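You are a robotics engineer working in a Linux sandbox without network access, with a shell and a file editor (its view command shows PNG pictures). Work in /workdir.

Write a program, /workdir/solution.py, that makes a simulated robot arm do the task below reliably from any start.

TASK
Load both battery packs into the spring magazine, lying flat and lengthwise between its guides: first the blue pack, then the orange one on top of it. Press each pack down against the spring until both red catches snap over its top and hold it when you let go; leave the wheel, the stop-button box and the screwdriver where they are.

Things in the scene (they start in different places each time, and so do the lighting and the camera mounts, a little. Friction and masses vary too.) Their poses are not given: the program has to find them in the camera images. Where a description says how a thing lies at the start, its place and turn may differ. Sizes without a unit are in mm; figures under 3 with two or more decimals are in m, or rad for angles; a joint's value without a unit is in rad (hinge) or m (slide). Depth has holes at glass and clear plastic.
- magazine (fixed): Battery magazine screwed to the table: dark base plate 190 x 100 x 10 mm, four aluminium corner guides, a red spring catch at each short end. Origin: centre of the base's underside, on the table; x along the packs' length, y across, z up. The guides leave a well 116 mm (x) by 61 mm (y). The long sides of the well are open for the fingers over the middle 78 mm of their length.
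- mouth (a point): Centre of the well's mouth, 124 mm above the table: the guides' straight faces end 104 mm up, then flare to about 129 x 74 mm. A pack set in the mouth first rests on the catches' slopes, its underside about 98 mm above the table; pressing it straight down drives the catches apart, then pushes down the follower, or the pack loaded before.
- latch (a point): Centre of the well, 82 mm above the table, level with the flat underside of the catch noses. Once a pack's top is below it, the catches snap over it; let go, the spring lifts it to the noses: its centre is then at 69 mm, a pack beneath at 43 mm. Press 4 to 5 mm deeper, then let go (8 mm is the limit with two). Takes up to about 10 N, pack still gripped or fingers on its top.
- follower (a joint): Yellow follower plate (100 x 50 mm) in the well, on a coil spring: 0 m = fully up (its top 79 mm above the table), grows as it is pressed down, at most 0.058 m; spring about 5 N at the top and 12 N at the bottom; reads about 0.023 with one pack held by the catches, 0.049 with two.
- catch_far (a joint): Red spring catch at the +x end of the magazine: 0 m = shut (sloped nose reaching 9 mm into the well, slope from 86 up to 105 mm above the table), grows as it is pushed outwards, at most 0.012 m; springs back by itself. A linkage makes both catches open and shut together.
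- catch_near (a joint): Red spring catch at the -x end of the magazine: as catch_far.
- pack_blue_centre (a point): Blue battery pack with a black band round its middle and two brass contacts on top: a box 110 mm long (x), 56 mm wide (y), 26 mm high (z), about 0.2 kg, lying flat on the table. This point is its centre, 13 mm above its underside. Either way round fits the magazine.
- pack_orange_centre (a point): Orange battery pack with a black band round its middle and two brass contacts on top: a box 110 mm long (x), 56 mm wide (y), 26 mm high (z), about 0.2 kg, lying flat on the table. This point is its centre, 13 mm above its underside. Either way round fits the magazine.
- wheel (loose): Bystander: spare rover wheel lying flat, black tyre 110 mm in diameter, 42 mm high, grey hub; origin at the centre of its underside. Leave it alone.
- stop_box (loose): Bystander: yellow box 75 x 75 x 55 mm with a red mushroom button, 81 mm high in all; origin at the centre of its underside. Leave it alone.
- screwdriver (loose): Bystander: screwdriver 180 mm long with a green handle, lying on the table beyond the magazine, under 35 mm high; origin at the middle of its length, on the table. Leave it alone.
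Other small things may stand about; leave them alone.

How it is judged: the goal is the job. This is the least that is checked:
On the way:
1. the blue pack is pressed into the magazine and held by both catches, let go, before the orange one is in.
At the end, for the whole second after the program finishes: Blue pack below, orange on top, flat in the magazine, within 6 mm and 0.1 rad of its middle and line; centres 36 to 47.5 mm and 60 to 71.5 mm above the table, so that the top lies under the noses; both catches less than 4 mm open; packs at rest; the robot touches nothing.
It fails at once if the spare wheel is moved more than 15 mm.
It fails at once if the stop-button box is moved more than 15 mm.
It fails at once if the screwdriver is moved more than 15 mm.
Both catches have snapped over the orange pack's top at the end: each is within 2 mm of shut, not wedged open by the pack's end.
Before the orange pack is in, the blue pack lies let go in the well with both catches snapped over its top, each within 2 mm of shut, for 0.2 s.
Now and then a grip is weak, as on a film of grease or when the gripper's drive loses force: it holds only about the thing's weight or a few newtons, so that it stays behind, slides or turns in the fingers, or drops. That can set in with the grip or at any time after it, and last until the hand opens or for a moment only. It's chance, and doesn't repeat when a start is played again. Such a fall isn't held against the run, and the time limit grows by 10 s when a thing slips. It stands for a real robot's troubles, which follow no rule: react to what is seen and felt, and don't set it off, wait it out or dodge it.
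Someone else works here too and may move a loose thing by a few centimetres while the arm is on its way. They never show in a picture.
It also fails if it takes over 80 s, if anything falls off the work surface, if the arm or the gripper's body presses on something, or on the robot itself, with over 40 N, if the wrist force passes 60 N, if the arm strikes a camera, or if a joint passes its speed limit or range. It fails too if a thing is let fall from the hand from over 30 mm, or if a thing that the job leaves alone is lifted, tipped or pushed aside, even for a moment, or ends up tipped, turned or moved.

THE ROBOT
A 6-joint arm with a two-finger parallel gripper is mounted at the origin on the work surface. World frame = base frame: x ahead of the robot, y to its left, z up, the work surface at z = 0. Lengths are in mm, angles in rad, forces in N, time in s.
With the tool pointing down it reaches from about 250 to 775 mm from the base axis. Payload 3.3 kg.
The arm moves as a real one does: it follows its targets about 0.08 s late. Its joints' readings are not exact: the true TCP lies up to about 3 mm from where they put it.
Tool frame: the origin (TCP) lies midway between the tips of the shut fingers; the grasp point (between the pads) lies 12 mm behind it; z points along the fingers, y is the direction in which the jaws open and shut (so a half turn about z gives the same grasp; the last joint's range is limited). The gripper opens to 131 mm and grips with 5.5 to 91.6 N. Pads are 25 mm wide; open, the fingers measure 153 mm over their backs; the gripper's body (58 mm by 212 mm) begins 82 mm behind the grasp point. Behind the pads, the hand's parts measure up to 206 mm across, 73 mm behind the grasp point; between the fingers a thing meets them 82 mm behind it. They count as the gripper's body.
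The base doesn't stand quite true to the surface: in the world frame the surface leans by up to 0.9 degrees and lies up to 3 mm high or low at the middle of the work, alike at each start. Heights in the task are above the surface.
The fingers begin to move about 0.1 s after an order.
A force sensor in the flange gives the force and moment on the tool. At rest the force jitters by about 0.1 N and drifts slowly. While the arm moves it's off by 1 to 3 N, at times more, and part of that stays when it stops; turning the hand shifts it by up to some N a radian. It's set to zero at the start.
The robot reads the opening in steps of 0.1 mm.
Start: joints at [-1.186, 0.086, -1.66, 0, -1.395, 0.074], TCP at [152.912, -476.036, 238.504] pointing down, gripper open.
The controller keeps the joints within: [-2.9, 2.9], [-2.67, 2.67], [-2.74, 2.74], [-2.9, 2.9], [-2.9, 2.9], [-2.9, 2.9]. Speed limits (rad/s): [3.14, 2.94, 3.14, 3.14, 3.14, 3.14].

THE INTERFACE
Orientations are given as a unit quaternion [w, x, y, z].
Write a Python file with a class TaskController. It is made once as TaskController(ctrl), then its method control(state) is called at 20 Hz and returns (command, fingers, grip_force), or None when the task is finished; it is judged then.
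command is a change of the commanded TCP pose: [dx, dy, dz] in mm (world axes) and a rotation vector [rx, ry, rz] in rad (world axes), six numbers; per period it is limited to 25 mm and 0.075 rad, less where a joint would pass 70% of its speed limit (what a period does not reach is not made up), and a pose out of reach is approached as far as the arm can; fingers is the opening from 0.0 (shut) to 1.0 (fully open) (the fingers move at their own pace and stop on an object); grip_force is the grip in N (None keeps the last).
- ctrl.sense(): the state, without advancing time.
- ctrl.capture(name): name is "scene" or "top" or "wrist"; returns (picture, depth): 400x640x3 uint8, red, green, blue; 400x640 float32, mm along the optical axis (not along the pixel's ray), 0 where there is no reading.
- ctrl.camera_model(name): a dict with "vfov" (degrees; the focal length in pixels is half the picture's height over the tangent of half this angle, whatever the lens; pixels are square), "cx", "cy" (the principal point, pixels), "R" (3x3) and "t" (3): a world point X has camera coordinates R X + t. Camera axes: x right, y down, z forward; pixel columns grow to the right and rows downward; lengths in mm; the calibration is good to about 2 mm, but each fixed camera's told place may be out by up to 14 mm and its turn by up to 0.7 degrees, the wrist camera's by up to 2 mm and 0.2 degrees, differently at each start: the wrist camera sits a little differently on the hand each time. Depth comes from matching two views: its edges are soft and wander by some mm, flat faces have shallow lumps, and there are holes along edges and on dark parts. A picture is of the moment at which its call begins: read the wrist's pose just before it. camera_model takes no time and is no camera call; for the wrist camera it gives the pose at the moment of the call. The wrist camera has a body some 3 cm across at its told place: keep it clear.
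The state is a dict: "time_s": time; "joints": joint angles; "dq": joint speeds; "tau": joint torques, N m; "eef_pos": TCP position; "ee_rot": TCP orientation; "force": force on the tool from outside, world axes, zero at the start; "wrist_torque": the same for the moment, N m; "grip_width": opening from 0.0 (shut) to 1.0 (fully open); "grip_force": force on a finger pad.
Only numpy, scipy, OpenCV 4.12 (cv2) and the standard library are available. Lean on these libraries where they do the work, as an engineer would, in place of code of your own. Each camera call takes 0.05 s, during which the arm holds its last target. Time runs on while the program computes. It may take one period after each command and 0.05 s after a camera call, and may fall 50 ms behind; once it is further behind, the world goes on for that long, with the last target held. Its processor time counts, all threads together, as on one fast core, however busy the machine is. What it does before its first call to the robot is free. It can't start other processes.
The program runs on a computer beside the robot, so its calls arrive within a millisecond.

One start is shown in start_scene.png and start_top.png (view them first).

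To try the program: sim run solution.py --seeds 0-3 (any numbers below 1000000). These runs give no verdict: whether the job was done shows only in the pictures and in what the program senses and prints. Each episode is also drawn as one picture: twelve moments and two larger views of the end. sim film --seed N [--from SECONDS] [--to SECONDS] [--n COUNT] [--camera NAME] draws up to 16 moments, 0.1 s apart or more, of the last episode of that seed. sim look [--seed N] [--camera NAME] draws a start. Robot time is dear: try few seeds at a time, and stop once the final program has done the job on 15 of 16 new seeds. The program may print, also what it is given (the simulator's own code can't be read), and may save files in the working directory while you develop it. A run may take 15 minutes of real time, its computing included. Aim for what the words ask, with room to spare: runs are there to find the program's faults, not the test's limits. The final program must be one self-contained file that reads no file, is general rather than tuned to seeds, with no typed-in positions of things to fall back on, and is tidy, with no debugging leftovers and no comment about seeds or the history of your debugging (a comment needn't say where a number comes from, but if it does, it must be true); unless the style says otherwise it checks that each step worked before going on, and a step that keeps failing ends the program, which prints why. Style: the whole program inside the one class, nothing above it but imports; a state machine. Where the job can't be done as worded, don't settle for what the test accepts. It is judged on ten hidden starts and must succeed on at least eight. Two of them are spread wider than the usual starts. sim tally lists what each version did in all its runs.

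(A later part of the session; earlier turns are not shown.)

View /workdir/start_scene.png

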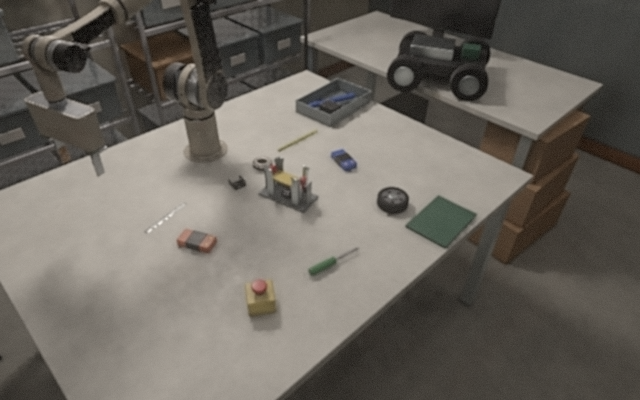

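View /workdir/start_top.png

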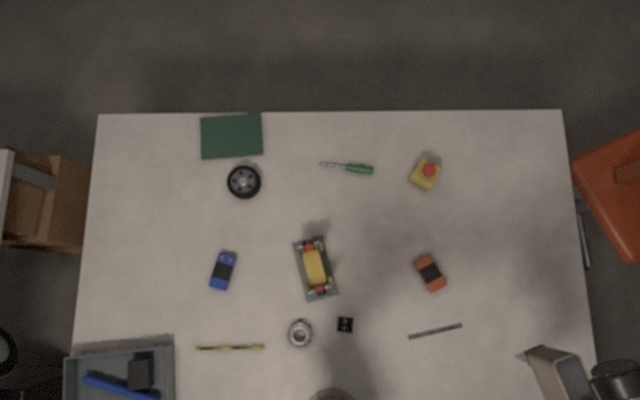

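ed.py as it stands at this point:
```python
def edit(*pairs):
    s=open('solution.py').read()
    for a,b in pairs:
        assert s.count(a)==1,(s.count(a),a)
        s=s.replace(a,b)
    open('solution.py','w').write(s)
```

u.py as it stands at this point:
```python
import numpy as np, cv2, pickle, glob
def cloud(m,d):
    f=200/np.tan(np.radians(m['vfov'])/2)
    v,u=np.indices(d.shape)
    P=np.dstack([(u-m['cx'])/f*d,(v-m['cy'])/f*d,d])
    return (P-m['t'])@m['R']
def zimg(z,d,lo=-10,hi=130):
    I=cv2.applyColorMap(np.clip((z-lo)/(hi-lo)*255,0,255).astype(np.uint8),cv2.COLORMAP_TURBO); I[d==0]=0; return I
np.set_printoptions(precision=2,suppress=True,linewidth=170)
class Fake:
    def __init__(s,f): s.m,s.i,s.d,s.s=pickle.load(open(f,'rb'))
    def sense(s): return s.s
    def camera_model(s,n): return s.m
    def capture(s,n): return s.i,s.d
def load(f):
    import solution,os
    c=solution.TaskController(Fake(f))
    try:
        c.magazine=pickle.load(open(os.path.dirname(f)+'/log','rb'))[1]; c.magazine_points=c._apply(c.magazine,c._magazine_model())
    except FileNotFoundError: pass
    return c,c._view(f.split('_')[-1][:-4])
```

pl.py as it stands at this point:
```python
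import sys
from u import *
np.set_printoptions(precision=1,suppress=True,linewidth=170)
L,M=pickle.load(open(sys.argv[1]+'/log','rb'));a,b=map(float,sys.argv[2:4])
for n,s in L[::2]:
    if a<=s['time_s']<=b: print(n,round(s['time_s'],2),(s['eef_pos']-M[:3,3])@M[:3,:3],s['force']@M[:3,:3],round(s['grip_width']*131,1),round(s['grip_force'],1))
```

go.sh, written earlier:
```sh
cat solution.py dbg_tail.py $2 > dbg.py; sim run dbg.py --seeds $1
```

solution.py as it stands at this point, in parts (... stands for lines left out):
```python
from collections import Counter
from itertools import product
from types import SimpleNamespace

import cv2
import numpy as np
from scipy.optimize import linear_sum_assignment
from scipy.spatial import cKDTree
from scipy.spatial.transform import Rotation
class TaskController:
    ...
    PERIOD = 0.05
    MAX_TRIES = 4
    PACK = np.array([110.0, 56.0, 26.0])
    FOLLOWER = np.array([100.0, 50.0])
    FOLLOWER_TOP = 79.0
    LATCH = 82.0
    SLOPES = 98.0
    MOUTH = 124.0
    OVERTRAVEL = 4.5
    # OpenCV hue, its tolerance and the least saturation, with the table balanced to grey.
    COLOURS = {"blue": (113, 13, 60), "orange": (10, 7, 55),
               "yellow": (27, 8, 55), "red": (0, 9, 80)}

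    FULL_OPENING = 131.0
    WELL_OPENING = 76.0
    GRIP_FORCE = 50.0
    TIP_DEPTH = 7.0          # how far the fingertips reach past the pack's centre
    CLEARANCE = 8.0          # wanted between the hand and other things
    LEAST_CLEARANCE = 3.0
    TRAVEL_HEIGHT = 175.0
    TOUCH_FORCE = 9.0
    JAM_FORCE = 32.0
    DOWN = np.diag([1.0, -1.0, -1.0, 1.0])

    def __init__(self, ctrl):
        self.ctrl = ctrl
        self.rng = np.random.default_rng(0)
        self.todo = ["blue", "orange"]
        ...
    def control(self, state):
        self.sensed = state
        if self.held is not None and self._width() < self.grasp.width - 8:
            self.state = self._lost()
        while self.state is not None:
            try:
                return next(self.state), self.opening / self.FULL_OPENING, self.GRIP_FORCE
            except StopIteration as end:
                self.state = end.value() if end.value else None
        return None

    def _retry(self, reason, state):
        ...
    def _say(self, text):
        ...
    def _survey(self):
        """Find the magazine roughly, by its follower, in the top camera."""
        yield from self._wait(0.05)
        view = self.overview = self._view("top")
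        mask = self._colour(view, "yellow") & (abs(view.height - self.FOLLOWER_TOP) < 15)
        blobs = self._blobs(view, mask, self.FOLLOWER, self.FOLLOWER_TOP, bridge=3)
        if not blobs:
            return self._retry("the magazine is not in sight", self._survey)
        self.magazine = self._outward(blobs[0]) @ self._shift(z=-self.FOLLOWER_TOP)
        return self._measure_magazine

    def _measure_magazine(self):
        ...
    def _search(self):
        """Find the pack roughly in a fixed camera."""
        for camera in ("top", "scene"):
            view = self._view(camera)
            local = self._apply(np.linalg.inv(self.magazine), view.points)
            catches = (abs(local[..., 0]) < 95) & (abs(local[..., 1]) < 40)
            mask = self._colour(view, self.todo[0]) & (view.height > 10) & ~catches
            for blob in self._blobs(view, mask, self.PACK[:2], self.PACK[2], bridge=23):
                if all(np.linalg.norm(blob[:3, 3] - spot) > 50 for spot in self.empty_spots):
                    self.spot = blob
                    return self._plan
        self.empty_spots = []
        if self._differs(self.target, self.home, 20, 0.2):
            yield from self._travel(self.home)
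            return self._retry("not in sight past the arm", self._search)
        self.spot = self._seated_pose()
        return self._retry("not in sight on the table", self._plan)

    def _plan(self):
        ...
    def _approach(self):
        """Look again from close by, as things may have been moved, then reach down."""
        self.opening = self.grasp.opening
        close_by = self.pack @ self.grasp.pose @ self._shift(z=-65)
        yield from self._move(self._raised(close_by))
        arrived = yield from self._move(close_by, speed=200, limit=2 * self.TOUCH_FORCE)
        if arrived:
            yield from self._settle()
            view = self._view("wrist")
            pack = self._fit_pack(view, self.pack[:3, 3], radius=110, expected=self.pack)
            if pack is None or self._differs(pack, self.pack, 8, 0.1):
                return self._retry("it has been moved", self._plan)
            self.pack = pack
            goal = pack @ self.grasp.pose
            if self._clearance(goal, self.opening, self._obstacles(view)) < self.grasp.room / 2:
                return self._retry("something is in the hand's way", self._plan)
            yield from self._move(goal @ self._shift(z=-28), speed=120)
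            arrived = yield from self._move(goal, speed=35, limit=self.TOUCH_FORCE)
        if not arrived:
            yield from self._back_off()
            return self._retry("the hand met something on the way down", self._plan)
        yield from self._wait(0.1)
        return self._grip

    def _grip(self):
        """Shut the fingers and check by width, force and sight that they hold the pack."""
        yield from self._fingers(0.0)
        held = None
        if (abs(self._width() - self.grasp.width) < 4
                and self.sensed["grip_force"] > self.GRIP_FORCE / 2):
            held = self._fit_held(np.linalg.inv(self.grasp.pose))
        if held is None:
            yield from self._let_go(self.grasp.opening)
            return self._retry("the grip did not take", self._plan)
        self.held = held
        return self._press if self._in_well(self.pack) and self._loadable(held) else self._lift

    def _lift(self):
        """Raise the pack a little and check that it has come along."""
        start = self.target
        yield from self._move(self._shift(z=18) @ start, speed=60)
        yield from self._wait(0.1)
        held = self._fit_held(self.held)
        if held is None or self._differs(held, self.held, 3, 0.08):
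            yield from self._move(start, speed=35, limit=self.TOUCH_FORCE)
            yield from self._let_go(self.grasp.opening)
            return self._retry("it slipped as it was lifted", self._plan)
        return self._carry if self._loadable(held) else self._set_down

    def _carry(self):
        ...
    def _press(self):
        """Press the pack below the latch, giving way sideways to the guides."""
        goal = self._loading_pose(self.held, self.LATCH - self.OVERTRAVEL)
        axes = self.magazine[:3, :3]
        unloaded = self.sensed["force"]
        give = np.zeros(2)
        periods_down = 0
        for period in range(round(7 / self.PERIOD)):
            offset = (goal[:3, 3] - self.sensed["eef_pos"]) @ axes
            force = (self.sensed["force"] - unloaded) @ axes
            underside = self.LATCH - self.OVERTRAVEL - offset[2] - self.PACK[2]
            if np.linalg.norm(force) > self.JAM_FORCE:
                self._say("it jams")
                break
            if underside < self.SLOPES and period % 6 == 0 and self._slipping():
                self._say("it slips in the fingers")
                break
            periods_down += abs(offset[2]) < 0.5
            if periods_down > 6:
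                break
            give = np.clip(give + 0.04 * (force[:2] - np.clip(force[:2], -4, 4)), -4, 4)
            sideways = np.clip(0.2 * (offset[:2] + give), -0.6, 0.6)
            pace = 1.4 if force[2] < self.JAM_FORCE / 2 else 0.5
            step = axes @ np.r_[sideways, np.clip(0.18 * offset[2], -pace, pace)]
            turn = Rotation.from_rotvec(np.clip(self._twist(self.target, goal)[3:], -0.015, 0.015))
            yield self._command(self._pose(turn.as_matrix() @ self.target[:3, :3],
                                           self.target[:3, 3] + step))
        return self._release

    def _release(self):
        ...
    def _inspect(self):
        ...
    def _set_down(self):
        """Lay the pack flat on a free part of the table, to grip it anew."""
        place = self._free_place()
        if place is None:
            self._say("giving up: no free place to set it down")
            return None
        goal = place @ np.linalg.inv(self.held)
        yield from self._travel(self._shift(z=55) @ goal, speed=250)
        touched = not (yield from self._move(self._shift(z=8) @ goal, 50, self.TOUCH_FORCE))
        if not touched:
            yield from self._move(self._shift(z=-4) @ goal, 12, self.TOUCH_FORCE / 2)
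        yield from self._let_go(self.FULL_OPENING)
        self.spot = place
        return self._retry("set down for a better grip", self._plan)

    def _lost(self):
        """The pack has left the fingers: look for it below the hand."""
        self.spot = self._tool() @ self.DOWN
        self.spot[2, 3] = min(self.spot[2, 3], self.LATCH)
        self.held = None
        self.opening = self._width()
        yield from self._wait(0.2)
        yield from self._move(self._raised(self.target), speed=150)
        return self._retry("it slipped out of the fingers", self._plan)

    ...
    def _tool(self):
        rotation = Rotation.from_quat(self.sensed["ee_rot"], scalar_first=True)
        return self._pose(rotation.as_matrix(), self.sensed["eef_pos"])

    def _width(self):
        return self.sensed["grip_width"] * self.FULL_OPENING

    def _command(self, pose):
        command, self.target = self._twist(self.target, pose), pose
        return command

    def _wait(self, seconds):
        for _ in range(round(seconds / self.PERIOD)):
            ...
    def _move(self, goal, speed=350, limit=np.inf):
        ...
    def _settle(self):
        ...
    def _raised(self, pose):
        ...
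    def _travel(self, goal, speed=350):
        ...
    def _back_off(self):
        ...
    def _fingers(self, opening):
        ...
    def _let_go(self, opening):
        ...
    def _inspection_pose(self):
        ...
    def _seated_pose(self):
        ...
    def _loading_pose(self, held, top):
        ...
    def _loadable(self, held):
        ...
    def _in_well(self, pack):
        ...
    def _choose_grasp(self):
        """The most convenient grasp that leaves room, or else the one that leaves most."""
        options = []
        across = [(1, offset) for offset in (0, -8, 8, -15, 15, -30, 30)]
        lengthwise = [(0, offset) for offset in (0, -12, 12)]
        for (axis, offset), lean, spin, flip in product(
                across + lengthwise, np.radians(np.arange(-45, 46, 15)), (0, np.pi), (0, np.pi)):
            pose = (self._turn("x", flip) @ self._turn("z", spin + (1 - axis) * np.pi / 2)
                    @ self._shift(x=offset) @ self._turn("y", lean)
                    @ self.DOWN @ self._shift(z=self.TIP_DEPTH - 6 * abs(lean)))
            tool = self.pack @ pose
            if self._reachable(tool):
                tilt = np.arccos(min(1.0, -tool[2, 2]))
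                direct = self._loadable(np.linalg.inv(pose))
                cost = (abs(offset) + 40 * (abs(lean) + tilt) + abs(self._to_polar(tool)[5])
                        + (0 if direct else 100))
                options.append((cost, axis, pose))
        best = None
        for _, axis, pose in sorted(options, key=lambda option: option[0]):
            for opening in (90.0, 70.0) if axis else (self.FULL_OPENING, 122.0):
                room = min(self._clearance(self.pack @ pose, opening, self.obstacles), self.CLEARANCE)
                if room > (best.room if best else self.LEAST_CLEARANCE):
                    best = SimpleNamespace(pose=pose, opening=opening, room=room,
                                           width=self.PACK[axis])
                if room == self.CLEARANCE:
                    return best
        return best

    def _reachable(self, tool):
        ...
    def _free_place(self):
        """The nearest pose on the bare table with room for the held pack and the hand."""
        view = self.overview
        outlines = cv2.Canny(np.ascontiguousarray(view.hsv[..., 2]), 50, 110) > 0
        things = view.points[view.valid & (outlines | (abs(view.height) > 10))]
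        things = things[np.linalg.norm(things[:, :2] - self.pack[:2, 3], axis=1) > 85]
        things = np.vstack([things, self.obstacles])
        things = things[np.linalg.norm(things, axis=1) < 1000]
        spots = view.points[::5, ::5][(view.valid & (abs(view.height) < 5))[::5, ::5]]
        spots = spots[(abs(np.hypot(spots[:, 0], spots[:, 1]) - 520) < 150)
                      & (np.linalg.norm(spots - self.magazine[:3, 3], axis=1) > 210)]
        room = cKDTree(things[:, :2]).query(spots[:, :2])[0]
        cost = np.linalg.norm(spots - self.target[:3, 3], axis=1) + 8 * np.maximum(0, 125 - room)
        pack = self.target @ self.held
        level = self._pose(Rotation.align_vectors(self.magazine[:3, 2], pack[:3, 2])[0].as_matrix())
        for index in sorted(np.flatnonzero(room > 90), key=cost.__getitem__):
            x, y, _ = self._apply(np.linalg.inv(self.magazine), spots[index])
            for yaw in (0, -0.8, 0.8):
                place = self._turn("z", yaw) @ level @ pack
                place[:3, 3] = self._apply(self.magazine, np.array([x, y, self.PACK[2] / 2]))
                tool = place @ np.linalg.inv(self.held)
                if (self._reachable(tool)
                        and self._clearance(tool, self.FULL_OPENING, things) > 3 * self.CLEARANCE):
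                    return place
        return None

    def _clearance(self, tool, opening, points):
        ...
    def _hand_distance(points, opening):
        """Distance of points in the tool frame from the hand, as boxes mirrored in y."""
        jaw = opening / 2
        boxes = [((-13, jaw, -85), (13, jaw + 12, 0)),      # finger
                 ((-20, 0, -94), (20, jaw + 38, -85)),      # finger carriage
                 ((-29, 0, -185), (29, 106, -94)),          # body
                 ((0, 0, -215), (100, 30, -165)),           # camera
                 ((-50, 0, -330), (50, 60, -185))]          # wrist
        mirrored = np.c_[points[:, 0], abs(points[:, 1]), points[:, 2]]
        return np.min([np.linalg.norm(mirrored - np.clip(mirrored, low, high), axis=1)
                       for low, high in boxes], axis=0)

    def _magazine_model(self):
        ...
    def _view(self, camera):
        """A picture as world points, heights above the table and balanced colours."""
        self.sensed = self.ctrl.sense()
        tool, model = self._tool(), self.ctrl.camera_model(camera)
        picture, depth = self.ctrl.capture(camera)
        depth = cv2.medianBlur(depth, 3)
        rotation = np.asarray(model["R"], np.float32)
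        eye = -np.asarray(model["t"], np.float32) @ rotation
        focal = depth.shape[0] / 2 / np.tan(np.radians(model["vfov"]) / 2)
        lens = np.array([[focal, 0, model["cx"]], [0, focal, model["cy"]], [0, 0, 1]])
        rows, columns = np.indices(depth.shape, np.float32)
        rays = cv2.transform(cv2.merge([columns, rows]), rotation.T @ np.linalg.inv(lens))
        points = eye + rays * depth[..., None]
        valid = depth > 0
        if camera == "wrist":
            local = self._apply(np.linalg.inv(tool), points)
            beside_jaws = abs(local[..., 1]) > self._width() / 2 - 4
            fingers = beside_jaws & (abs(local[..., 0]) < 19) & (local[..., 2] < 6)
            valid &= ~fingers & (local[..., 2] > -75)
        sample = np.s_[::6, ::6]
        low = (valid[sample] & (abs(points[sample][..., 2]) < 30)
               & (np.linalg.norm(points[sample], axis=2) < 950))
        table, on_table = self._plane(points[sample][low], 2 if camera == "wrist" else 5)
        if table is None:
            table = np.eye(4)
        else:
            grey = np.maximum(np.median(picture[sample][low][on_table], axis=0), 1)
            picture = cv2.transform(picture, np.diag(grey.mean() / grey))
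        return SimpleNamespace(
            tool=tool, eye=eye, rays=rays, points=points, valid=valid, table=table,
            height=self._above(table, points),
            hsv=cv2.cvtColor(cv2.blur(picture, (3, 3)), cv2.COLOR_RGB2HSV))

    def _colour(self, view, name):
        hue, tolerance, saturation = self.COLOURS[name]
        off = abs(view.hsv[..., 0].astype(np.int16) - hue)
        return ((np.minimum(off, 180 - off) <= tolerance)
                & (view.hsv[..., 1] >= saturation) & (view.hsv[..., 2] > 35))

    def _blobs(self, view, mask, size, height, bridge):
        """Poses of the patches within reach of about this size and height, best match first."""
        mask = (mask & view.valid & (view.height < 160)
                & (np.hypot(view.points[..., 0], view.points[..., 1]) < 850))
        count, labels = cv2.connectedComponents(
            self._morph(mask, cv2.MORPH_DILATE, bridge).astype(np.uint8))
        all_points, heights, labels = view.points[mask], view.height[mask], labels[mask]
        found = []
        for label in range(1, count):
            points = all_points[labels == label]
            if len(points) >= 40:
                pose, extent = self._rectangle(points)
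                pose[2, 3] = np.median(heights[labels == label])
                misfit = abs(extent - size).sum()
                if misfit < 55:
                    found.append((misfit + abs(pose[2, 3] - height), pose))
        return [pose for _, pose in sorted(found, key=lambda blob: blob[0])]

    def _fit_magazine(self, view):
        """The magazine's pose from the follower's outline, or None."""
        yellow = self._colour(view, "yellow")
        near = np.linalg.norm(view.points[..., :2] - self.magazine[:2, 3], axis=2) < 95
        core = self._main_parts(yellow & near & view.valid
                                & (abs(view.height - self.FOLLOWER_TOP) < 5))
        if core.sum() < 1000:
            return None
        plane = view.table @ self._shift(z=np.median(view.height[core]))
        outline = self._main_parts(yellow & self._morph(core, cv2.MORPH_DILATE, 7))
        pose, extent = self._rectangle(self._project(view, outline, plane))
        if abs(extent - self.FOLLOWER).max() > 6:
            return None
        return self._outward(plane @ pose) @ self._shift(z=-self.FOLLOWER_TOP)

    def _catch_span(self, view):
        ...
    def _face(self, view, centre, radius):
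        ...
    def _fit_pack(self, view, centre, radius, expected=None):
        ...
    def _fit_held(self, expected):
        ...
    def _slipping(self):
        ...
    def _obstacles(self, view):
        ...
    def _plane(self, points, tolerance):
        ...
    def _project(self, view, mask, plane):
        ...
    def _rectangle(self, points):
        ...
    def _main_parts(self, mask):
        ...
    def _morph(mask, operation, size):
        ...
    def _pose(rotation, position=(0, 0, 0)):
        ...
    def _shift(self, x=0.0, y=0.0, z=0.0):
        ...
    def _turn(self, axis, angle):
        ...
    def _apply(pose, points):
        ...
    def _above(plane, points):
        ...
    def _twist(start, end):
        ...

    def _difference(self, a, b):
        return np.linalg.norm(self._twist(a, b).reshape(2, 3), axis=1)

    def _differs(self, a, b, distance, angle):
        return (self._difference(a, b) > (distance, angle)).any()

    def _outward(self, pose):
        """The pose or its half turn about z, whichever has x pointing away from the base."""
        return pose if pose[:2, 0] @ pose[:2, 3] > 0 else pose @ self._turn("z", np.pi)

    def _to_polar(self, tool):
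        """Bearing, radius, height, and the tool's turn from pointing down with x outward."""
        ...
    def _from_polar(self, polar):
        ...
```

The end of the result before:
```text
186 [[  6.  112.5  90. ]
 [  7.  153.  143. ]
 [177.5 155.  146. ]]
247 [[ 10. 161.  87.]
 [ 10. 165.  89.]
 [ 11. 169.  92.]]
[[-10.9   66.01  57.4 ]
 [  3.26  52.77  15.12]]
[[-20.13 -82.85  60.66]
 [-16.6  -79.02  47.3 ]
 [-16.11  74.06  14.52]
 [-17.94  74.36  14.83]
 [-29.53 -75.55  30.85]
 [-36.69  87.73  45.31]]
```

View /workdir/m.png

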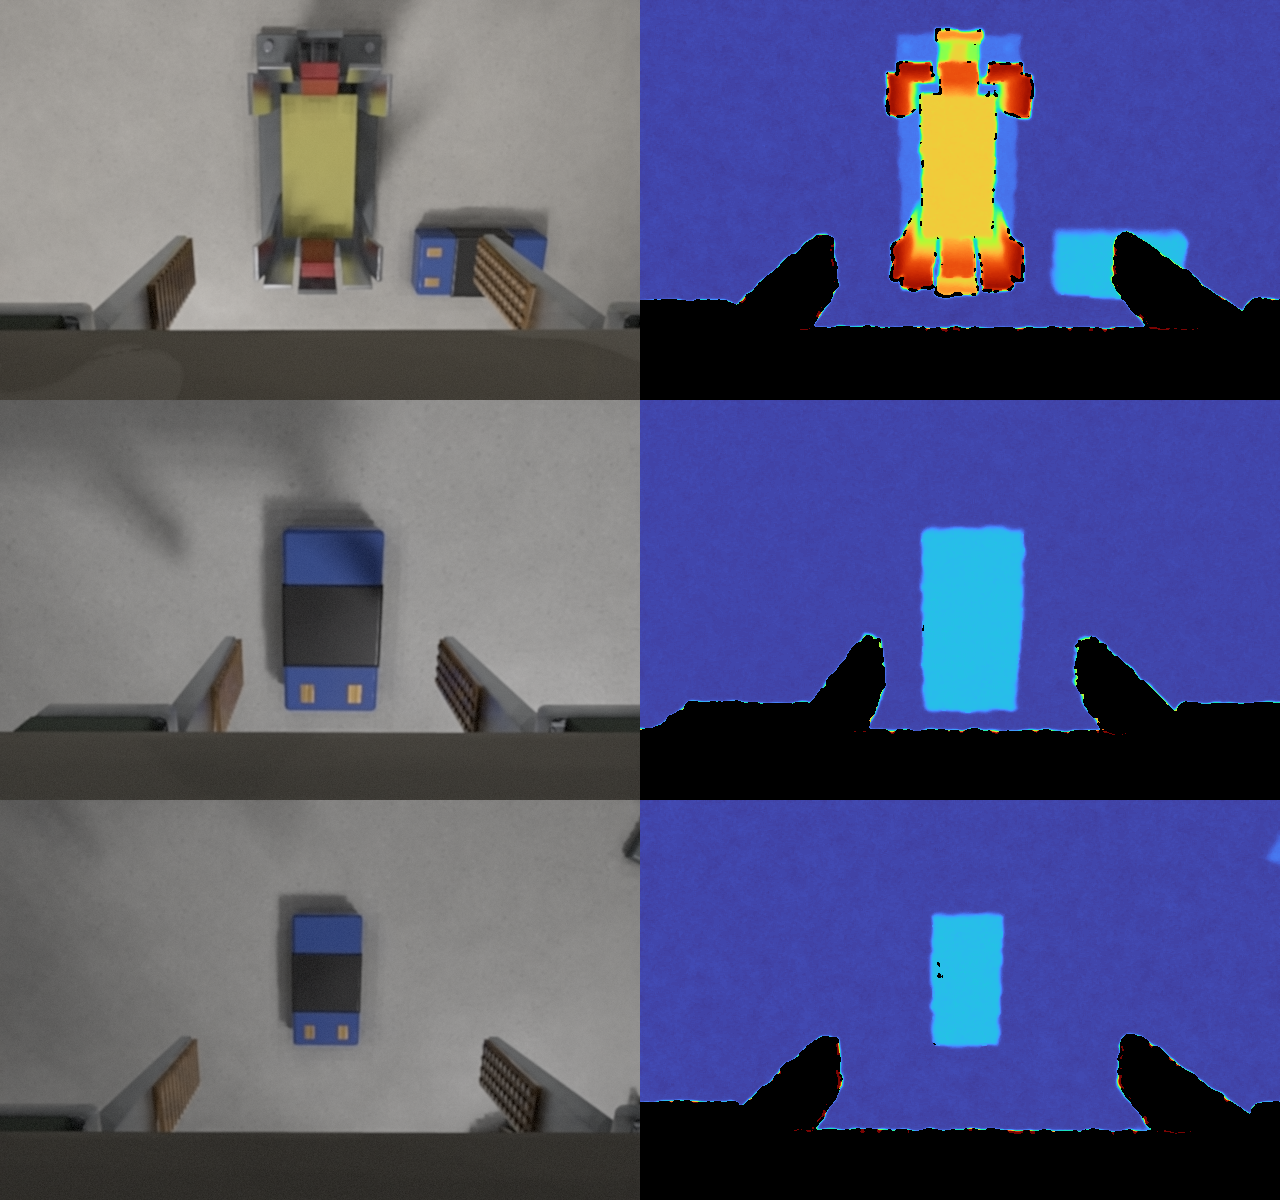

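```bash
cd /workdir; python3 - <<'E'
from ed import edit
edit(
('''{"blue": (113, 13, 60), "orange": (10, 7, 55),
               "yellow": (27, 8, 55), "red": (0, 9, 80)}''','''{"blue": (113, 13, 55), "orange": (10, 7, 55), "yellow": (27, 8, 50)}'''),
('''        off = abs(view.hsv[..., 0].astype(np.int16) - hue)
        return ((np.minimum(off, 180 - off) <= tolerance)
                & (view.hsv[..., 1] >= saturation) & (view.hsv[..., 2] > 35))
''','''        return cv2.inRange(view.hsv, (hue - tolerance, saturation, 35),
                           (hue + tolerance, 255, 255)) > 0
'''),
('''np.linalg.inv(self.magazine),
                             view.points[self._colour(view, "red") & view.valid])''','np.linalg.inv(self.magazine), view.points[view.valid])'),
("            valid &= ~fingers & (local[..., 2] > -75)\n","""            hand = valid & (fingers | (local[..., 2] < -75))
            valid &= ~self._morph(hand, cv2.MORPH_DILATE, 13)
"""),
("((-20, 0, -94), (20, jaw + 38, -85))","((-25, 0, -94), (25, jaw + 38, -85))"),
)
from u import *
for f in sorted(glob.glob('d/r34593161411/*wrist.pkl'))[2:]:
  c,v=load(f);c.pack=c._fit_pack(v,np.array([425,259,10.]),130);o=c._obstacles(v)[:-len(c.magazine_points)]
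  T=c._apply(np.linalg.inv(v.tool),o);print(T[np.hypot(*T[:,:2].T)<130])
for f in sorted(glob.glob('d/r34592971586/*wrist.pkl')):
  c,v=load(f);print(round(c._catch_span(v),1),end=' ')
E
sh go.sh 10,11,23
```

```text
[]
[]
[]
[]
[]
[]
[]
[]
108.0 107.2 107.4 107.2 107.3 107.7 106.9 108.1 107.4 107.4 107.6 107.0 seed 10: ran (36.16 s, 0.76 s of it while the program computed)
  peaks (forces smoothed over 0.04 s; joint_speed as a share of its limit): {'wrist_N': 9.97, 'joint_speed': 0.36}
  printed:
    d/r48281906491
     mag (array([543.43, -61.84,  -2.1 ]), array([ -0.08,   0.24, -20.66]))
     mag (array([542.27, -62.08,  -2.13]), array([ -0.08,   0.23, -20.65]))
     pack [ 406.65 -163.66   11.83] [-0.  0.  1.] grasp (array([ 0.,  0., -7.]), array([ 0.,  0., -1.]), 90.0, 8.0)
     held 8.2 (array([ 0.71, -1.63, -6.74]), 0.007) w 55.7 f 50.0
     held 8.6 (array([ 1.1 , -1.94, -6.74]), 0.007) w 55.7 f 50.0
     held 11.7 (array([ 0.71, -1.73, -6.73]), 0.007) w 55.7 f 50.0
     press |F|max [7.31 1.19 9.44] end [-1.81  0.37  7.7 ]
     18.6 s, blue pack: latched, top at 82.2 mm, catches -0.0 mm open
     pack [554.   322.96   8.51] [0.01 0.01 1.  ] grasp (array([ 0.,  0., -7.]), array([ 0.,  0., -1.]), 90.0, 8.0)
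     held 24.7 (array([-1.97, -1.66, -9.23]), 0.005) w 55.7 f 50.0
     held 25.1 (array([-2.34, -1.77, -9.18]), 0.004) w 55.7 f 50.0
     held 29.0 (array([-1.96, -1.77, -9.21]), 0.004) w 55.7 f 50.0
     press |F|max [ 8.14  2.68 10.2 ] end [ 1.59 -1.91  9.12]
     34.8 s, orange pack: latched, top at 82.2 mm, catches 0.1 mm open
    _survey@0.0 _measure_magazine@0.1 _plan@3.1 _approach@5.2 _grip@7.8 _lift@8.2 _carry@8.6 _press@12.2 _release@16.8 _inspect@17.8 _plan@18.6 _approach@21.8 _grip@24.3 _lift@24.7 _carry@25.1 _press@29.5 _release@33.1 _inspect@34.1 None@34.8
seed 11: ran (34.83 s, 1.03 s of it while the program computed)
  peaks (forces smoothed over 0.04 s; joint_speed as a share of its limit): {'wrist_N': 8.66, 'joint_speed': 0.31}
  printed:
    d/r48406028031
     mag (array([568.96, -71.97,  -0.63]), array([ -0.34,   0.3 , -27.28]))
     mag (array([569.34, -72.08,  -0.55]), array([ -0.33,   0.31, -27.26]))
     pack [425.47 258.4   10.63] [0.01 0.01 1.  ] grasp (array([ 0.,  0., -7.]), array([ 0.,  0., -1.]), 90.0, 8.0)
     held 7.5 (array([-0.71,  0.53, -7.29]), 0.005) w 55.7 f 50.0
     held 7.9 (array([-1.12,  0.64, -7.3 ]), 0.006) w 55.7 f 50.0
     held 10.7 (array([-0.73,  0.77, -7.26]), 0.005) w 55.7 f 50.0
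     press |F|max [6.77 2.11 9.  ] end [-2.62 -0.41  8.02]
     17.7 s, blue pack: latched, top at 82.2 mm, catches 0.0 mm open
     19.9 s, orange pack: not in sight past the arm; trying again
     20.0 s, orange pack: not in sight on the table; trying again
     22.1 s, orange pack: not where it was expected; trying again
     24.6 s, orange pack: not in sight past the arm; trying again
     24.6 s, orange pack: not in sight on the table; trying again
     26.8 s, orange pack: not where it was expected; trying again
     29.1 s, orange pack: not in sight past the arm; trying again
     29.1 s, orange pack: not in sight on the table; trying again
     31.3 s, orange pack: not where it was expected; trying again
     33.5 s, orange pack: giving up, 4 times: not in sight past the arm
    _survey@0.0 _measure_magazine@0.1 _plan@3.0 _approach@4.6 _grip@7.1 _lift@7.5 _carry@7.9 _press@11.3 _release@15.9 _inspect@17.0 _search@17.7 _plan@19.9 _search@22.1 _plan@24.6 _search@26.8 _plan@29.1 _search@31.3 None@33.5
seed 23: ran (45.22 s, 1.32 s of it while the program computed)
  peaks (forces smoothed over 0.04 s; joint_speed as a share of its limit): {'wrist_N': 52.98, 'joint_speed': 0.3}; upsets: ['pack_blue was moved 27 mm at 1.6 s']
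  printed:
    d/r48403237888
     mag (array([578.5 ,  74.92,  -1.1 ]), array([ -0.26,   0.4 , -22.09]))
     mag (array([578.37,  75.05,  -1.1 ]), array([ -0.27,   0.4 , -22.92]))
     pack [ 623.81 -237.81   14.46] [ 0.01 -0.    1.  ] grasp (array([ 0.,  0., -7.]), array([ 0.,  0., -1.]), 90.0, 8.0)
     held 8.2 (array([-0.26,  0.2 , -7.93]), 0.006) w 55.7 f 50.0
     held 8.7 (array([-0.66, -0.08,  9.67]), 0.003) w 55.4 f 5.4
     10.0 s, blue pack: it slipped out of the fingers; trying again
     pack [ 621.84 -238.42   14.37] [0.01 0.   1.  ] grasp (array([ 0.,  0., -7.]), array([ 0.,  0., -1.]), 90.0, 8.0)
     held 13.4 (array([-0.25,  0.01, -7.89]), 0.005) w 55.7 f 50.0
     held 13.9 (array([-0.26,  0.19, -7.91]), 0.006) w 55.7 f 50.0
     held 16.4 (array([-0.24,  0.41, -7.91]), 0.005) w 55.7 f 50.0
     press |F|max [7.82 2.27 9.39] end [1.4  0.73 8.05]
     24.5 s, blue pack: latched, top at 82.2 mm, catches 0.1 mm open
     pack [488.98 243.8   11.  ] [0.01 0.   1.  ] grasp (array([ 0.,  0., -7.]), array([ 0.,  0., -1.]), 90.0, 8.0)
     held 29.1 (array([-0.78,  0.05, -9.45]), 0.005) w 55.7 f 50.0
     held 29.5 (array([-0.41, -0.24, -6.2 ]), 0.001) w 55.7 f 50.0
     31.3 s, orange pack: it slipped as it was lifted; trying again
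     pack [490.23 245.04  10.93] [0.01 0.01 1.  ] grasp (array([ 0.,  0., -7.]), array([ 0.,  0., -1.]), 90.0, 8.0)
     held 35.0 (array([-0.39, -0.01, -9.45]), 0.005) w 55.7 f 50.0
     held 35.5 (array([-0.  ,  0.04, -9.43]), 0.004) w 55.7 f 50.0
     held 38.0 (array([ 0.01,  0.11, -9.41]), 0.003) w 55.7 f 50.0
     press |F|max [ 8.84  2.26 10.68] end [-1.6   2.26  9.3 ]
     43.9 s, orange pack: latched, top at 82.2 mm, catches 0.6 mm open
    _survey@0.0 _measure_magazine@0.1 _plan@3.7 _approach@5.2 _grip@7.8 _lift@8.2 _lost@8.8 _plan@10.0 _approach@10.4 _grip@13.0 _lift@13.4 _carry@13.9 _press@16.9 _release@22.6 _inspect@23.7 _plan@24.5 _approach@26.1 _grip@28.7 _lift@29.1 _plan@31.3 _approach@32.2 _grip@34.6 _lift@35.0 _carry@35.5 _press@38.5 _release@42.1 _inspect@43.2 None@43.9
seed 10 drawn, picture: /workdir/pics/film_9_10.png
seed 11 drawn, picture: /workdir/pics/film_9_11.png
seed 23 drawn, picture: /workdir/pics/film_9_23.png
3 run
```

```bash
cd /workdir; sed -i 's/L\[::2\]/L[::int(sys.argv[4]) if len(sys.argv)>4 else 2]/' pl.py; python3 pl.py d/r48403237888 8.1 9.5 1; python3 pl.py d/r48403237888 28.5 30.4;python3 pl.py d/r48403237888 19.5 23 3; python3 - <<'E'
from u import *
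rows=[]
for f in [sorted(glob.glob('d/r48406028031/*top.pkl'))[0],sorted(glob.glob('d/r48406028031/*scene.pkl'))[1]]:
  c,v=load(f);I=c.ctrl.i[...,::-1].copy();J=I//2
  for n,k in (('orange',(0,128,255)),('blue',(255,0,0)),('yellow',(0,255,255))): J[c._colour(v,n)]=k
  rows.append(np.hstack([I,J]))
cv2.imwrite('m.png',np.vstack(rows))
E
```

View /workdir/m.png

```text
_grip 8.14 [ 163.1 -272.6    8. ] [-1.2  1.   1. ] 55.7 50.0
_grip 8.19 [ 163.1 -272.6    8. ] [-0.9  0.6  0.8] 55.7 50.0
_lift 8.24 [ 163.1 -272.5    8. ] [-0.8  0.5  0.6] 55.7 50.0
_lift 8.34 [ 163.1 -272.6    8. ] [-0.6  0.5  1. ] 55.7 37.5
_lift 8.39 [ 163.1 -272.5    8. ] [-0.3  0.5  0.6] 55.9 8.0
_lift 8.44 [ 163.  -272.6    8.4] [ 0.5  0.6 -1.3] 55.9 5.8
_lift 8.49 [ 161.7 -272.7   10.2] [ 0.4  0.8 -1.8] 55.9 5.6
_lift 8.54 [ 160.1 -272.9   13.9] [-1.   0.6 -1.1] 55.9 5.5
_lift 8.59 [ 160.1 -272.9   18.7] [-1.  -0.3 -0.3] 55.9 5.5
_lift 8.64 [ 161.3 -272.8   22.9] [-0.7  0.6  0.4] 55.9 5.5
_lift 8.69 [ 162.7 -272.7   25.4] [-0.6  0.3  0.2] 55.4 5.4
_lost 8.79 [ 164.1 -272.7   27.4] [ 0.   0.6 -0.1] 22.3 0.0
_lost 8.84 [ 164.1 -272.7   27.4] [-0.2  0.5  0.1] 7.8 0.0
_lost 8.89 [ 164.1 -272.7   27.4] [-0.2  0.6 -0.1] 2.8 0.0
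_lost 8.94 [ 164.1 -272.7   27.4] [-0.2  0.7 -0.3] 7.8 0.0
_lost 8.99 [ 164.1 -272.7   27.4] [-0.4  0.5 -0.2] 16.4 0.0
_lost 9.04 [ 164.1 -272.7   27.4] [-0.4  0.5 -0.3] 20.1 0.0
_lost 9.09 [ 163.7 -272.8   27.4] [ 0.7  0.5 -0.1] 21.5 0.0
_lost 9.14 [ 162.4 -272.9   27.5] [-0.3  0.8 -1.4] 22.0 0.0
_lost 9.19 [ 160.9 -273.    29.2] [-0.9  0.5 -2.2] 22.1 0.0
_lost 9.24 [ 160.1 -273.1   33.7] [-0.1  0.7 -2.3] 22.3 0.0
_lost 9.29 [ 160.3 -273.2   41. ] [ 0.1 -0.  -1.1] 22.3 0.0
_lost 9.34 [ 161.  -273.2   50.4] [ 0.2  0.3 -1.3] 22.3 0.0
_lost 9.39 [ 161.8 -273.2   61.2] [ 1.  -0.3  0.1] 22.3 0.0
_lost 9.44 [ 162.2 -273.2   72.5] [ 0.8  0.6 -0.9] 22.3 0.0
_lost 9.49 [ 162.4 -273.3   84.2] [-0.7 -0.2 -1.2] 22.3 0.0
_approach 28.57 [-147.9  121.2    4.2] [-6.1 -0.5 -0.4] 90.0 0.0
_grip 28.67 [-147.8  121.3    3.8] [-6.1  0.   0.3] 90.0 0.0
_grip 28.77 [-147.8  121.3    3.8] [-6.3 -0.5  0.1] 90.0 0.0
_grip 28.87 [-147.8  121.3    3.8] [-6.2 -0.3  0.1] 75.5 0.0
_grip 28.97 [-147.8  121.3    3.8] [-5.3 -0.8  1. ] 55.7 50.0
_lift 29.07 [-147.8  121.3    3.8] [-6.   0.   0.7] 55.7 50.0
_lift 29.22 [-147.8  121.3    3.8] [-6.  -0.1  0.3] 55.7 50.0
_lift 29.32 [-148.8  120.     6.7] [-6.9  0.5 -2.9] 55.9 21.9
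_lift 29.42 [-149.8  118.5   15.2] [-6.9 -0.8 -2.6] 55.7 50.0
_lift 29.52 [-148.1  120.9   21.5] [-6.  -0.1 -1.7] 55.7 50.0
_lift 29.67 [-147.8  121.3   22.2] [-6.2 -0.4 -2.7] 55.7 50.0
_lift 29.77 [-147.9  121.2   21.9] [-5.9 -0.3 -2.2] 55.7 50.0
_lift 29.87 [-147.2  122.1   18.5] [-6.5 -1.4 -2.2] 55.7 50.0
_lift 29.97 [-146.3  123.2   13. ] [-5.7 -0.9 -2. ] 55.7 50.0
_lift 30.07 [-146.8  122.6    7.4] [-5.7 -0.2 -3. ] 55.7 50.0
_lift 30.17 [-146.9  122.5    6.9] [-15.8  -5.5  53.4] 55.7 50.0
_lift 30.27 [-146.7  122.7    6. ] [-5.2  2.3  3.7] 60.8 0.0
_lift 30.37 [-147.   122.2    5. ] [-6.3 -0.1 -0. ] 80.9 0.0
_press 19.54 [ 1.6  0.7 70.5] [-0.8  3.1  7.1] 55.7 50.0
_press 19.74 [ 1.7  0.4 65.9] [-2.5  3.3  7.4] 55.7 50.0
_press 19.89 [ 1.5  0.2 61.8] [-2.2  3.1  5.4] 55.7 50.0
_press 20.09 [ 1.7  0.1 58. ] [-4.4  2.9  6.2] 55.7 50.0
_press 20.24 [ 1.7  0.  56.9] [-4.6  2.8  6.4] 55.7 50.0
_press 20.44 [ 1.7  0.  56.1] [-3.4  4.   6.8] 55.7 50.0
_press 20.59 [ 1.6 -0.1 55.8] [-1.9  2.9  7. ] 55.7 50.0
_press 20.79 [ 1.6 -0.3 55.4] [-3.8  2.2  7.1] 55.7 50.0
_press 20.94 [ 2.  -0.  55.5] [-5.1  0.6  7.2] 55.7 50.0
_press 21.14 [ 2.8  0.5 56. ] [-4.7  0.3  7. ] 55.7 50.0
_press 21.29 [ 2.7  0.5 56. ] [-4.   1.3  6.9] 55.7 50.0
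_press 21.49 [ 2.7  0.5 56. ] [-3.8  1.   7.2] 55.7 50.0
_press 21.64 [ 2.7  0.5 56. ] [-2.9  1.7  7.3] 55.7 50.0
_press 21.84 [ 2.7  0.5 56. ] [-3.   1.6  6.8] 55.7 50.0
_press 21.99 [ 2.7  0.5 56.1] [-2.3  2.3  6.7] 55.7 50.0
_press 22.19 [ 2.7  0.5 56.1] [-2.2  2.5  7.1] 55.7 50.0
_press 22.34 [ 2.7  0.4 56.1] [-1.4  3.   6.9] 55.7 50.0
_press 22.54 [ 2.7  0.4 56.1] [-1.6  2.8  6.9] 55.7 50.0
_release 22.69 [ 2.6  0.4 56.7] [-1.7  2.5  6.8] 55.7 50.0
_release 22.84 [ 2.2  0.1 56.7] [-2.9  1.2  0.2] 69.5 0.0
_release 22.99 [ 1.9 -0.3 57.9] [-3.2  1.9  0. ] 75.7 0.0
```

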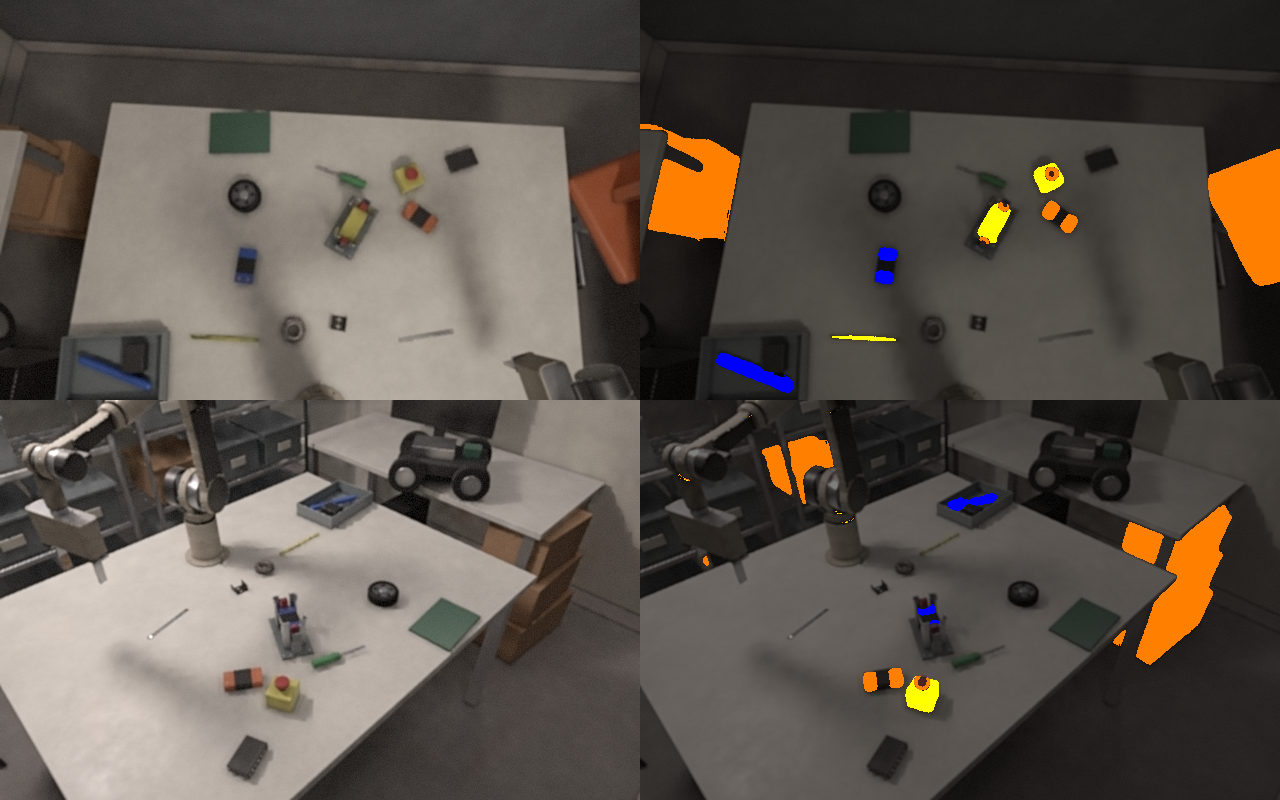

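```bash
cd /workdir; python3 - <<'E'
from ed import edit
s=open('solution.py').read()
old=s[s.index("    def _blobs"):s.index("    def _fit_magazine")]
edit(
("import product","import combinations_with_replacement, product"),
(old,'''    def _blobs(self, view, mask, size, height, tolerance=50):
        """Poses of patches, or pairs of them, of about this size and height; best match first."""
        mask = (mask & (view.height < 160)
                & (np.hypot(view.points[..., 0], view.points[..., 1]) < 850) & view.valid)
        count, labels = cv2.connectedComponents(mask.astype(np.uint8))
        samples, labels = np.c_[view.points[mask][:, :2], view.height[mask]], labels[mask]
        patches = [samples[labels == label] for label in range(1, count)]
        found = []
        for pair in combinations_with_replacement([p for p in patches if len(p) >= 25], 2):
            points = np.vstack(pair)
            pose, extent = self._rectangle(points)
            pose[2, 3] = np.median(points[:, 2])
            misfit = abs(extent - size).sum()
            if misfit < tolerance:
                found.append((misfit + abs(points[:, 2] - height).mean(), pose))
        return [pose for _, pose in sorted(found, key=lambda blob: blob[0])]

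'''),
(", bridge=3",""),
("self.PACK[2], bridge=23)","self.PACK[2], tolerance)"),
('''        """Find the pack roughly in a fixed camera."""
''','''        """Find the pack roughly in a fixed camera; with the arm away, accept a poorer match."""
        in_the_way = self._differs(self.target, self.home, 20, 0.2)
        tolerance = 45 if in_the_way else 90
'''),
("        if self._differs(self.target, self.home, 20, 0.2):\n","        if in_the_way:\n"),
("TIP_DEPTH = 7.0 ","TIP_DEPTH = 5.5 "),
("    CLEARANCE = 8.0  ","    CLEARANCE = 10.0 "),
("(90.0, 70.0) if axis else (self.FULL_OPENING, 122.0)","(90.0, 72.0) if axis else (self.FULL_OPENING, 125.0)"),
("periods_down += abs(offset[2]) < 0.5","periods_down += offset[2] > -0.7"),
("""        if (abs(self._width() - self.grasp.width) < 4
                and self.sensed["grip_force"] > self.GRIP_FORCE / 2):
""","""        if self._firm():
"""),
("""    def _command(self""","""    def _firm(self):
        return (abs(self._width() - self.grasp.width) < 3
                and self.sensed["grip_force"] > self.GRIP_FORCE / 2)

    def _command(self"""),
("self.grasp.width - 8","self.grasp.width - 5"),
("""        start = self.target
        yield from self._move(self._shift(z=18) @ start, speed=60)
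        yield from self._wait(0.1)
        held = self._fit_held(self.held)
        if held is None or self._differs(held, self.held, 3, 0.08):
            yield from self._move(start, speed=35, limit=self.TOUCH_FORCE)
            yield from self._let_go(self.grasp.opening)
            return self._retry("it slipped as it was lifted", self._plan)
        return self._carry if self._loadable(held) else self._set_down
""","""        resting = self._lowest(self._tool() @ self.held)
        yield from self._move(self._shift(z=12) @ self.target, speed=50)
        yield from self._wait(0.1)
        held = self._fit_held(self.held)
        if held is not None:
            if self._firm() and not self._differs(held, self.held, 3, 0.08):
                return self._carry if self._loadable(held) else self._set_down
            gap = max(0.0, self._lowest(self._tool() @ held) - resting - 3)
            yield from self._move(self._shift(z=-gap) @ self.target, self.TOUCH_SPEED,
                                  self.TOUCH_FORCE)
        yield from self._let_go(self.grasp.opening)
        return self._retry("the grip gave way as it was lifted", self._plan)
"""),
("    TOUCH_FORCE = 9.0\n","    TOUCH_SPEED = 10.0\n    TOUCH_FORCE = 8.0\n"),
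("""        yield from self._travel(self._shift(z=55) @ goal, speed=250)
        touched = not (yield from self._move(self._shift(z=8) @ goal, 50, self.TOUCH_FORCE))
        if not touched:
            yield from self._move(self._shift(z=-4) @ goal, 12, self.TOUCH_FORCE / 2)
""","""        yield from self._travel(self._shift(z=65) @ goal, speed=250)
        held = self._fit_held(self.held)
        if held is not None:
            gap = self._lowest(self.target @ held) - self._lowest(place)
            yield from self._move(self._shift(z=8 - gap) @ self.target, speed=70)
        yield from self._move(self._shift(z=-2) @ goal, self.TOUCH_SPEED, self.TOUCH_FORCE)
"""),
("""    def _outward(self""","""    def _lowest(self, pack):
        return pack[2, 3] - abs(pack[2, :3]) @ self.PACK / 2

    def _outward(self"""),
("""        self.opening = self._width()
        yield from self._wait(0.2)
""","""        self.opening = self.grasp.width + 10
        yield self._command(self._shift(z=max(0.0, self._tool()[2, 3] - self.target[2, 3]))
                            @ self.target)
"""),
("speed=35, limit=self.TOUCH_FORCE","speed=25, limit=self.TOUCH_FORCE"),
("self._shift(z=-28)","self._shift(z=-26)"),
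)
from u import *
for f in sorted(glob.glob('d/r48406028031/*top.pkl'))[:3]+sorted(glob.glob('d/r48406028031/*scene.pkl'))[:2]:
  c,v=load(f);print(f[-15:],[[b[:3,3] for b in c._blobs(v,c._colour(v,n)&(v.height>10),c.PACK[:2],26,45)] for n in ('blue','orange')])
E
sh go.sh 11,20,24,30,31,32 | grep -v -e held -e ' mag' -e drawn
```

```text
1/00.05_top.pkl [[array([414.52, 261.01,  24.2 ])], [array([ 606.39, -295.6 ,   24.71])]]
1/03.06_top.pkl [[array([414.57, 261.06,  23.28])], [array([ 606.43, -294.27,   23.87])]]
1/17.83_top.pkl [[], [array([ 605.73, -294.6 ,   24.35])]]
17.88_scene.pkl [[array([556.49, -85.5 ,  83.5 ])], [array([ 607.64, -304.09,   22.17])]]
19.98_scene.pkl [[array([553.82, -83.17,  80.49])], [array([ 609.05, -305.89,   23.1 ])]]
seed 11: ran (33.43 s, 0.73 s of it while the program computed)
  peaks (forces smoothed over 0.04 s; joint_speed as a share of its limit): {'wrist_N': 11.59, 'joint_speed': 0.43}
  printed:
    d/r56726531064
     pack [425.2  258.94  10.63] [0.01 0.01 1.  ] grasp (array([ 0. ,  0. , -5.5]), array([ 0.,  0., -1.]), 90.0, 10.0)
     press |F|max [6.54 2.2  9.21] end [1.26 0.28 8.22]
     17.1 s, blue pack: latched, top at 82.2 mm, catches 0.1 mm open
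     pack [ 616.8  -293.85   14.66] [0.   0.01 1.  ] grasp (array([ 0. ,  0. , -5.5]), array([ 0.,  0., -1.]), 90.0, 10.0)
     press |F|max [ 7.67  2.79 11.56] end [2.41 0.38 9.03]
     32.0 s, orange pack: latched, top at 82.3 mm, catches -0.0 mm open
    _survey@0.0 _measure_magazine@0.1 _plan@3.3 _approach@4.7 _grip@7.5 _lift@7.9 _carry@8.3 _press@11.8 _release@15.4 _inspect@16.4 _plan@17.1 _approach@19.6 _grip@22.2 _lift@22.6 _carry@23.0 _press@26.8 _release@30.3 _inspect@31.3 None@32.0
seed 20: ran (33.56 s, 1.11 s of it while the program computed)
  peaks (forces smoothed over 0.04 s; joint_speed as a share of its limit): {'wrist_N': 9.45, 'joint_speed': 0.34}; upsets: ['pack_blue was moved 26 mm at 2.5 s']
  printed:
    d/r56575150729
     pack [412.23 212.51  10.07] [0.01 0.01 1.  ] grasp (array([ 0. ,  0. , -5.5]), array([ 0.,  0., -1.]), 90.0, 10.0)
     press |F|max [6.3  2.28 9.87] end [2.   0.16 8.32]
     17.3 s, blue pack: latched, top at 82.2 mm, catches 0.1 mm open
     pack [ 540.95 -239.4    13.25] [ 0. -0.  1.] grasp (array([ 0. ,  0. , -5.5]), array([ 0.,  0., -1.]), 90.0, 10.0)
     press |F|max [5.52 2.28 9.72] end [1.98 0.5  9.25]
     32.2 s, orange pack: latched, top at 82.2 mm, catches 0.4 mm open
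    _survey@0.0 _measure_magazine@0.1 _plan@3.5 _approach@5.2 _grip@7.9 _lift@8.3 _carry@8.7 _press@12.0 _release@15.5 _inspect@16.6 _plan@17.3 _approach@19.6 _grip@22.3 _lift@22.7 _carry@23.2 _press@26.9 _release@30.4 _inspect@31.5 None@32.2
seed 24: ran (33.93 s, 0.58 s of it while the program computed)
  peaks (forces smoothed over 0.04 s; joint_speed as a share of its limit): {'wrist_N': 8.44, 'joint_speed': 0.35}; upsets: ['pack_blue was moved 35 mm at 1.3 s']
  printed:
    d/r57043597684
     pack [ 492.92 -324.87   14.35] [-0.  0.  1.] grasp (array([ 0. ,  0. , -5.5]), array([ 0.,  0., -1.]), 90.0, 10.0)
     press |F|max [5.47 1.39 9.57] end [1.65 0.98 8.39]
     17.6 s, blue pack: latched, top at 82.2 mm, catches -0.1 mm open
     pack [408.65 205.97  10.3 ] [0.01 0.   1.  ] grasp (array([ 0. ,  0. , -5.5]), array([ 0.,  0., -1.]), 90.0, 10.0)
     press |F|max [2.77 1.66 9.88] end [-1.41  0.57  8.75]
     32.6 s, orange pack: latched, top at 82.2 mm, catches -0.3 mm open
    _survey@0.0 _measure_magazine@0.1 _plan@3.4 _approach@5.3 _grip@8.0 _lift@8.4 _carry@8.8 _press@12.2 _release@15.8 _inspect@16.9 _plan@17.6 _approach@19.9 _grip@22.6 _lift@23.0 _carry@23.4 _press@27.2 _release@30.8 _inspect@31.9 None@32.6
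seed 30: ran (31.59 s, 0.54 s of it while the program computed)
  peaks (forces smoothed over 0.04 s; joint_speed as a share of its limit): {'wrist_N': 9.1, 'joint_speed': 0.34}
  printed:
    d/r57089356514
     pack [454.53 267.82  10.11] [0.01 0.01 1.  ] grasp (array([ 0. ,  0. , -5.5]), array([ 0.,  0., -1.]), 90.0, 10.0)
     press |F|max [6.52 1.87 9.51] end [ 1.22 -1.15  8.79]
     16.6 s, blue pack: latched, top at 82.2 mm, catches 0.4 mm open
     pack [ 493.47 -235.06   13.72] [-0.  0.  1.] grasp (array([ 0. ,  0. , -5.5]), array([ 0.,  0., -1.]), 90.0, 10.0)
     press |F|max [ 6.22  2.88 10.45] end [2.07 2.22 9.35]
     30.2 s, orange pack: latched, top at 82.2 mm, catches 0.5 mm open
    _survey@0.0 _measure_magazine@0.1 _plan@2.8 _approach@4.3 _grip@7.0 _lift@7.4 _carry@7.8 _press@11.1 _release@14.8 _inspect@15.9 _plan@16.6 _approach@18.2 _grip@20.8 _lift@21.2 _carry@21.6 _press@24.6 _release@28.4 _inspect@29.5 None@30.2
seed 31: ran (31.4 s, 0.05 s of it while the program computed)
  peaks (forces smoothed over 0.04 s; joint_speed as a share of its limit): {'wrist_N': 8.36, 'joint_speed': 0.29}; upsets: ['pack_blue was moved 18 mm at 1.3 s']
  printed:
    d/r40764714150
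     pack [ 570.15 -323.87   14.22] [0.   0.01 1.  ] grasp (array([ 0. ,  0. , -5.5]), array([ 0.,  0., -1.]), 90.0, 10.0)
     press |F|max [3.22 1.7  9.27] end [2.14 0.02 8.56]
     16.1 s, blue pack: latched, top at 82.3 mm, catches 0.1 mm open
     pack [535.79 275.49   9.88] [0.01 0.   1.  ] grasp (array([ 0. ,  0. , -5.5]), array([ 0.,  0., -1.]), 72.0, 10.0)
     press |F|max [3.4  1.45 9.51] end [ 1.75 -0.08  8.76]
     30.1 s, orange pack: latched, top at 82.2 mm, catches 0.1 mm open
    _survey@0.0 _measure_magazine@0.1 _plan@2.9 _approach@4.2 _grip@6.8 _lift@7.2 _carry@7.7 _press@10.7 _release@14.2 _inspect@15.3 _plan@16.1 _approach@18.0 _grip@20.6 _lift@21.0 _carry@21.4 _press@24.8 _release@28.3 _inspect@29.4 None@30.1
seed 32: ran (32.03 s, 0.13 s of it while the program computed)
  peaks (forces smoothed over 0.04 s; joint_speed as a share of its limit): {'wrist_N': 8.32, 'joint_speed': 0.42}
  printed:
    d/r40690473983
     pack [461.77 339.32  11.51] [0.01 0.01 1.  ] grasp (array([ 0. ,  0. , -5.5]), array([ 0.,  0., -1.]), 90.0, 10.0)
     press |F|max [7.38 1.92 9.16] end [-2.23  0.78  8.38]
     17.2 s, blue pack: latched, top at 82.2 mm, catches -0.6 mm open
     pack [ 610.71 -246.54   15.3 ] [0.01 0.   1.  ] grasp (array([ 0. ,  0. , -5.5]), array([ 0.,  0., -1.]), 90.0, 10.0)
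     press |F|max [6.74 1.55 9.73] end [1.92 0.94 8.32]
     30.7 s, orange pack: latched, top at 82.2 mm, catches 0.0 mm open
    _survey@0.0 _measure_magazine@0.1 _plan@3.1 _approach@4.9 _grip@7.6 _lift@8.0 _carry@8.4 _press@11.8 _release@15.4 _inspect@16.4 _plan@17.2 _approach@18.8 _grip@21.4 _lift@21.8 _carry@22.2 _press@25.2 _release@28.8 _inspect@29.8 None@30.7
6 run
```

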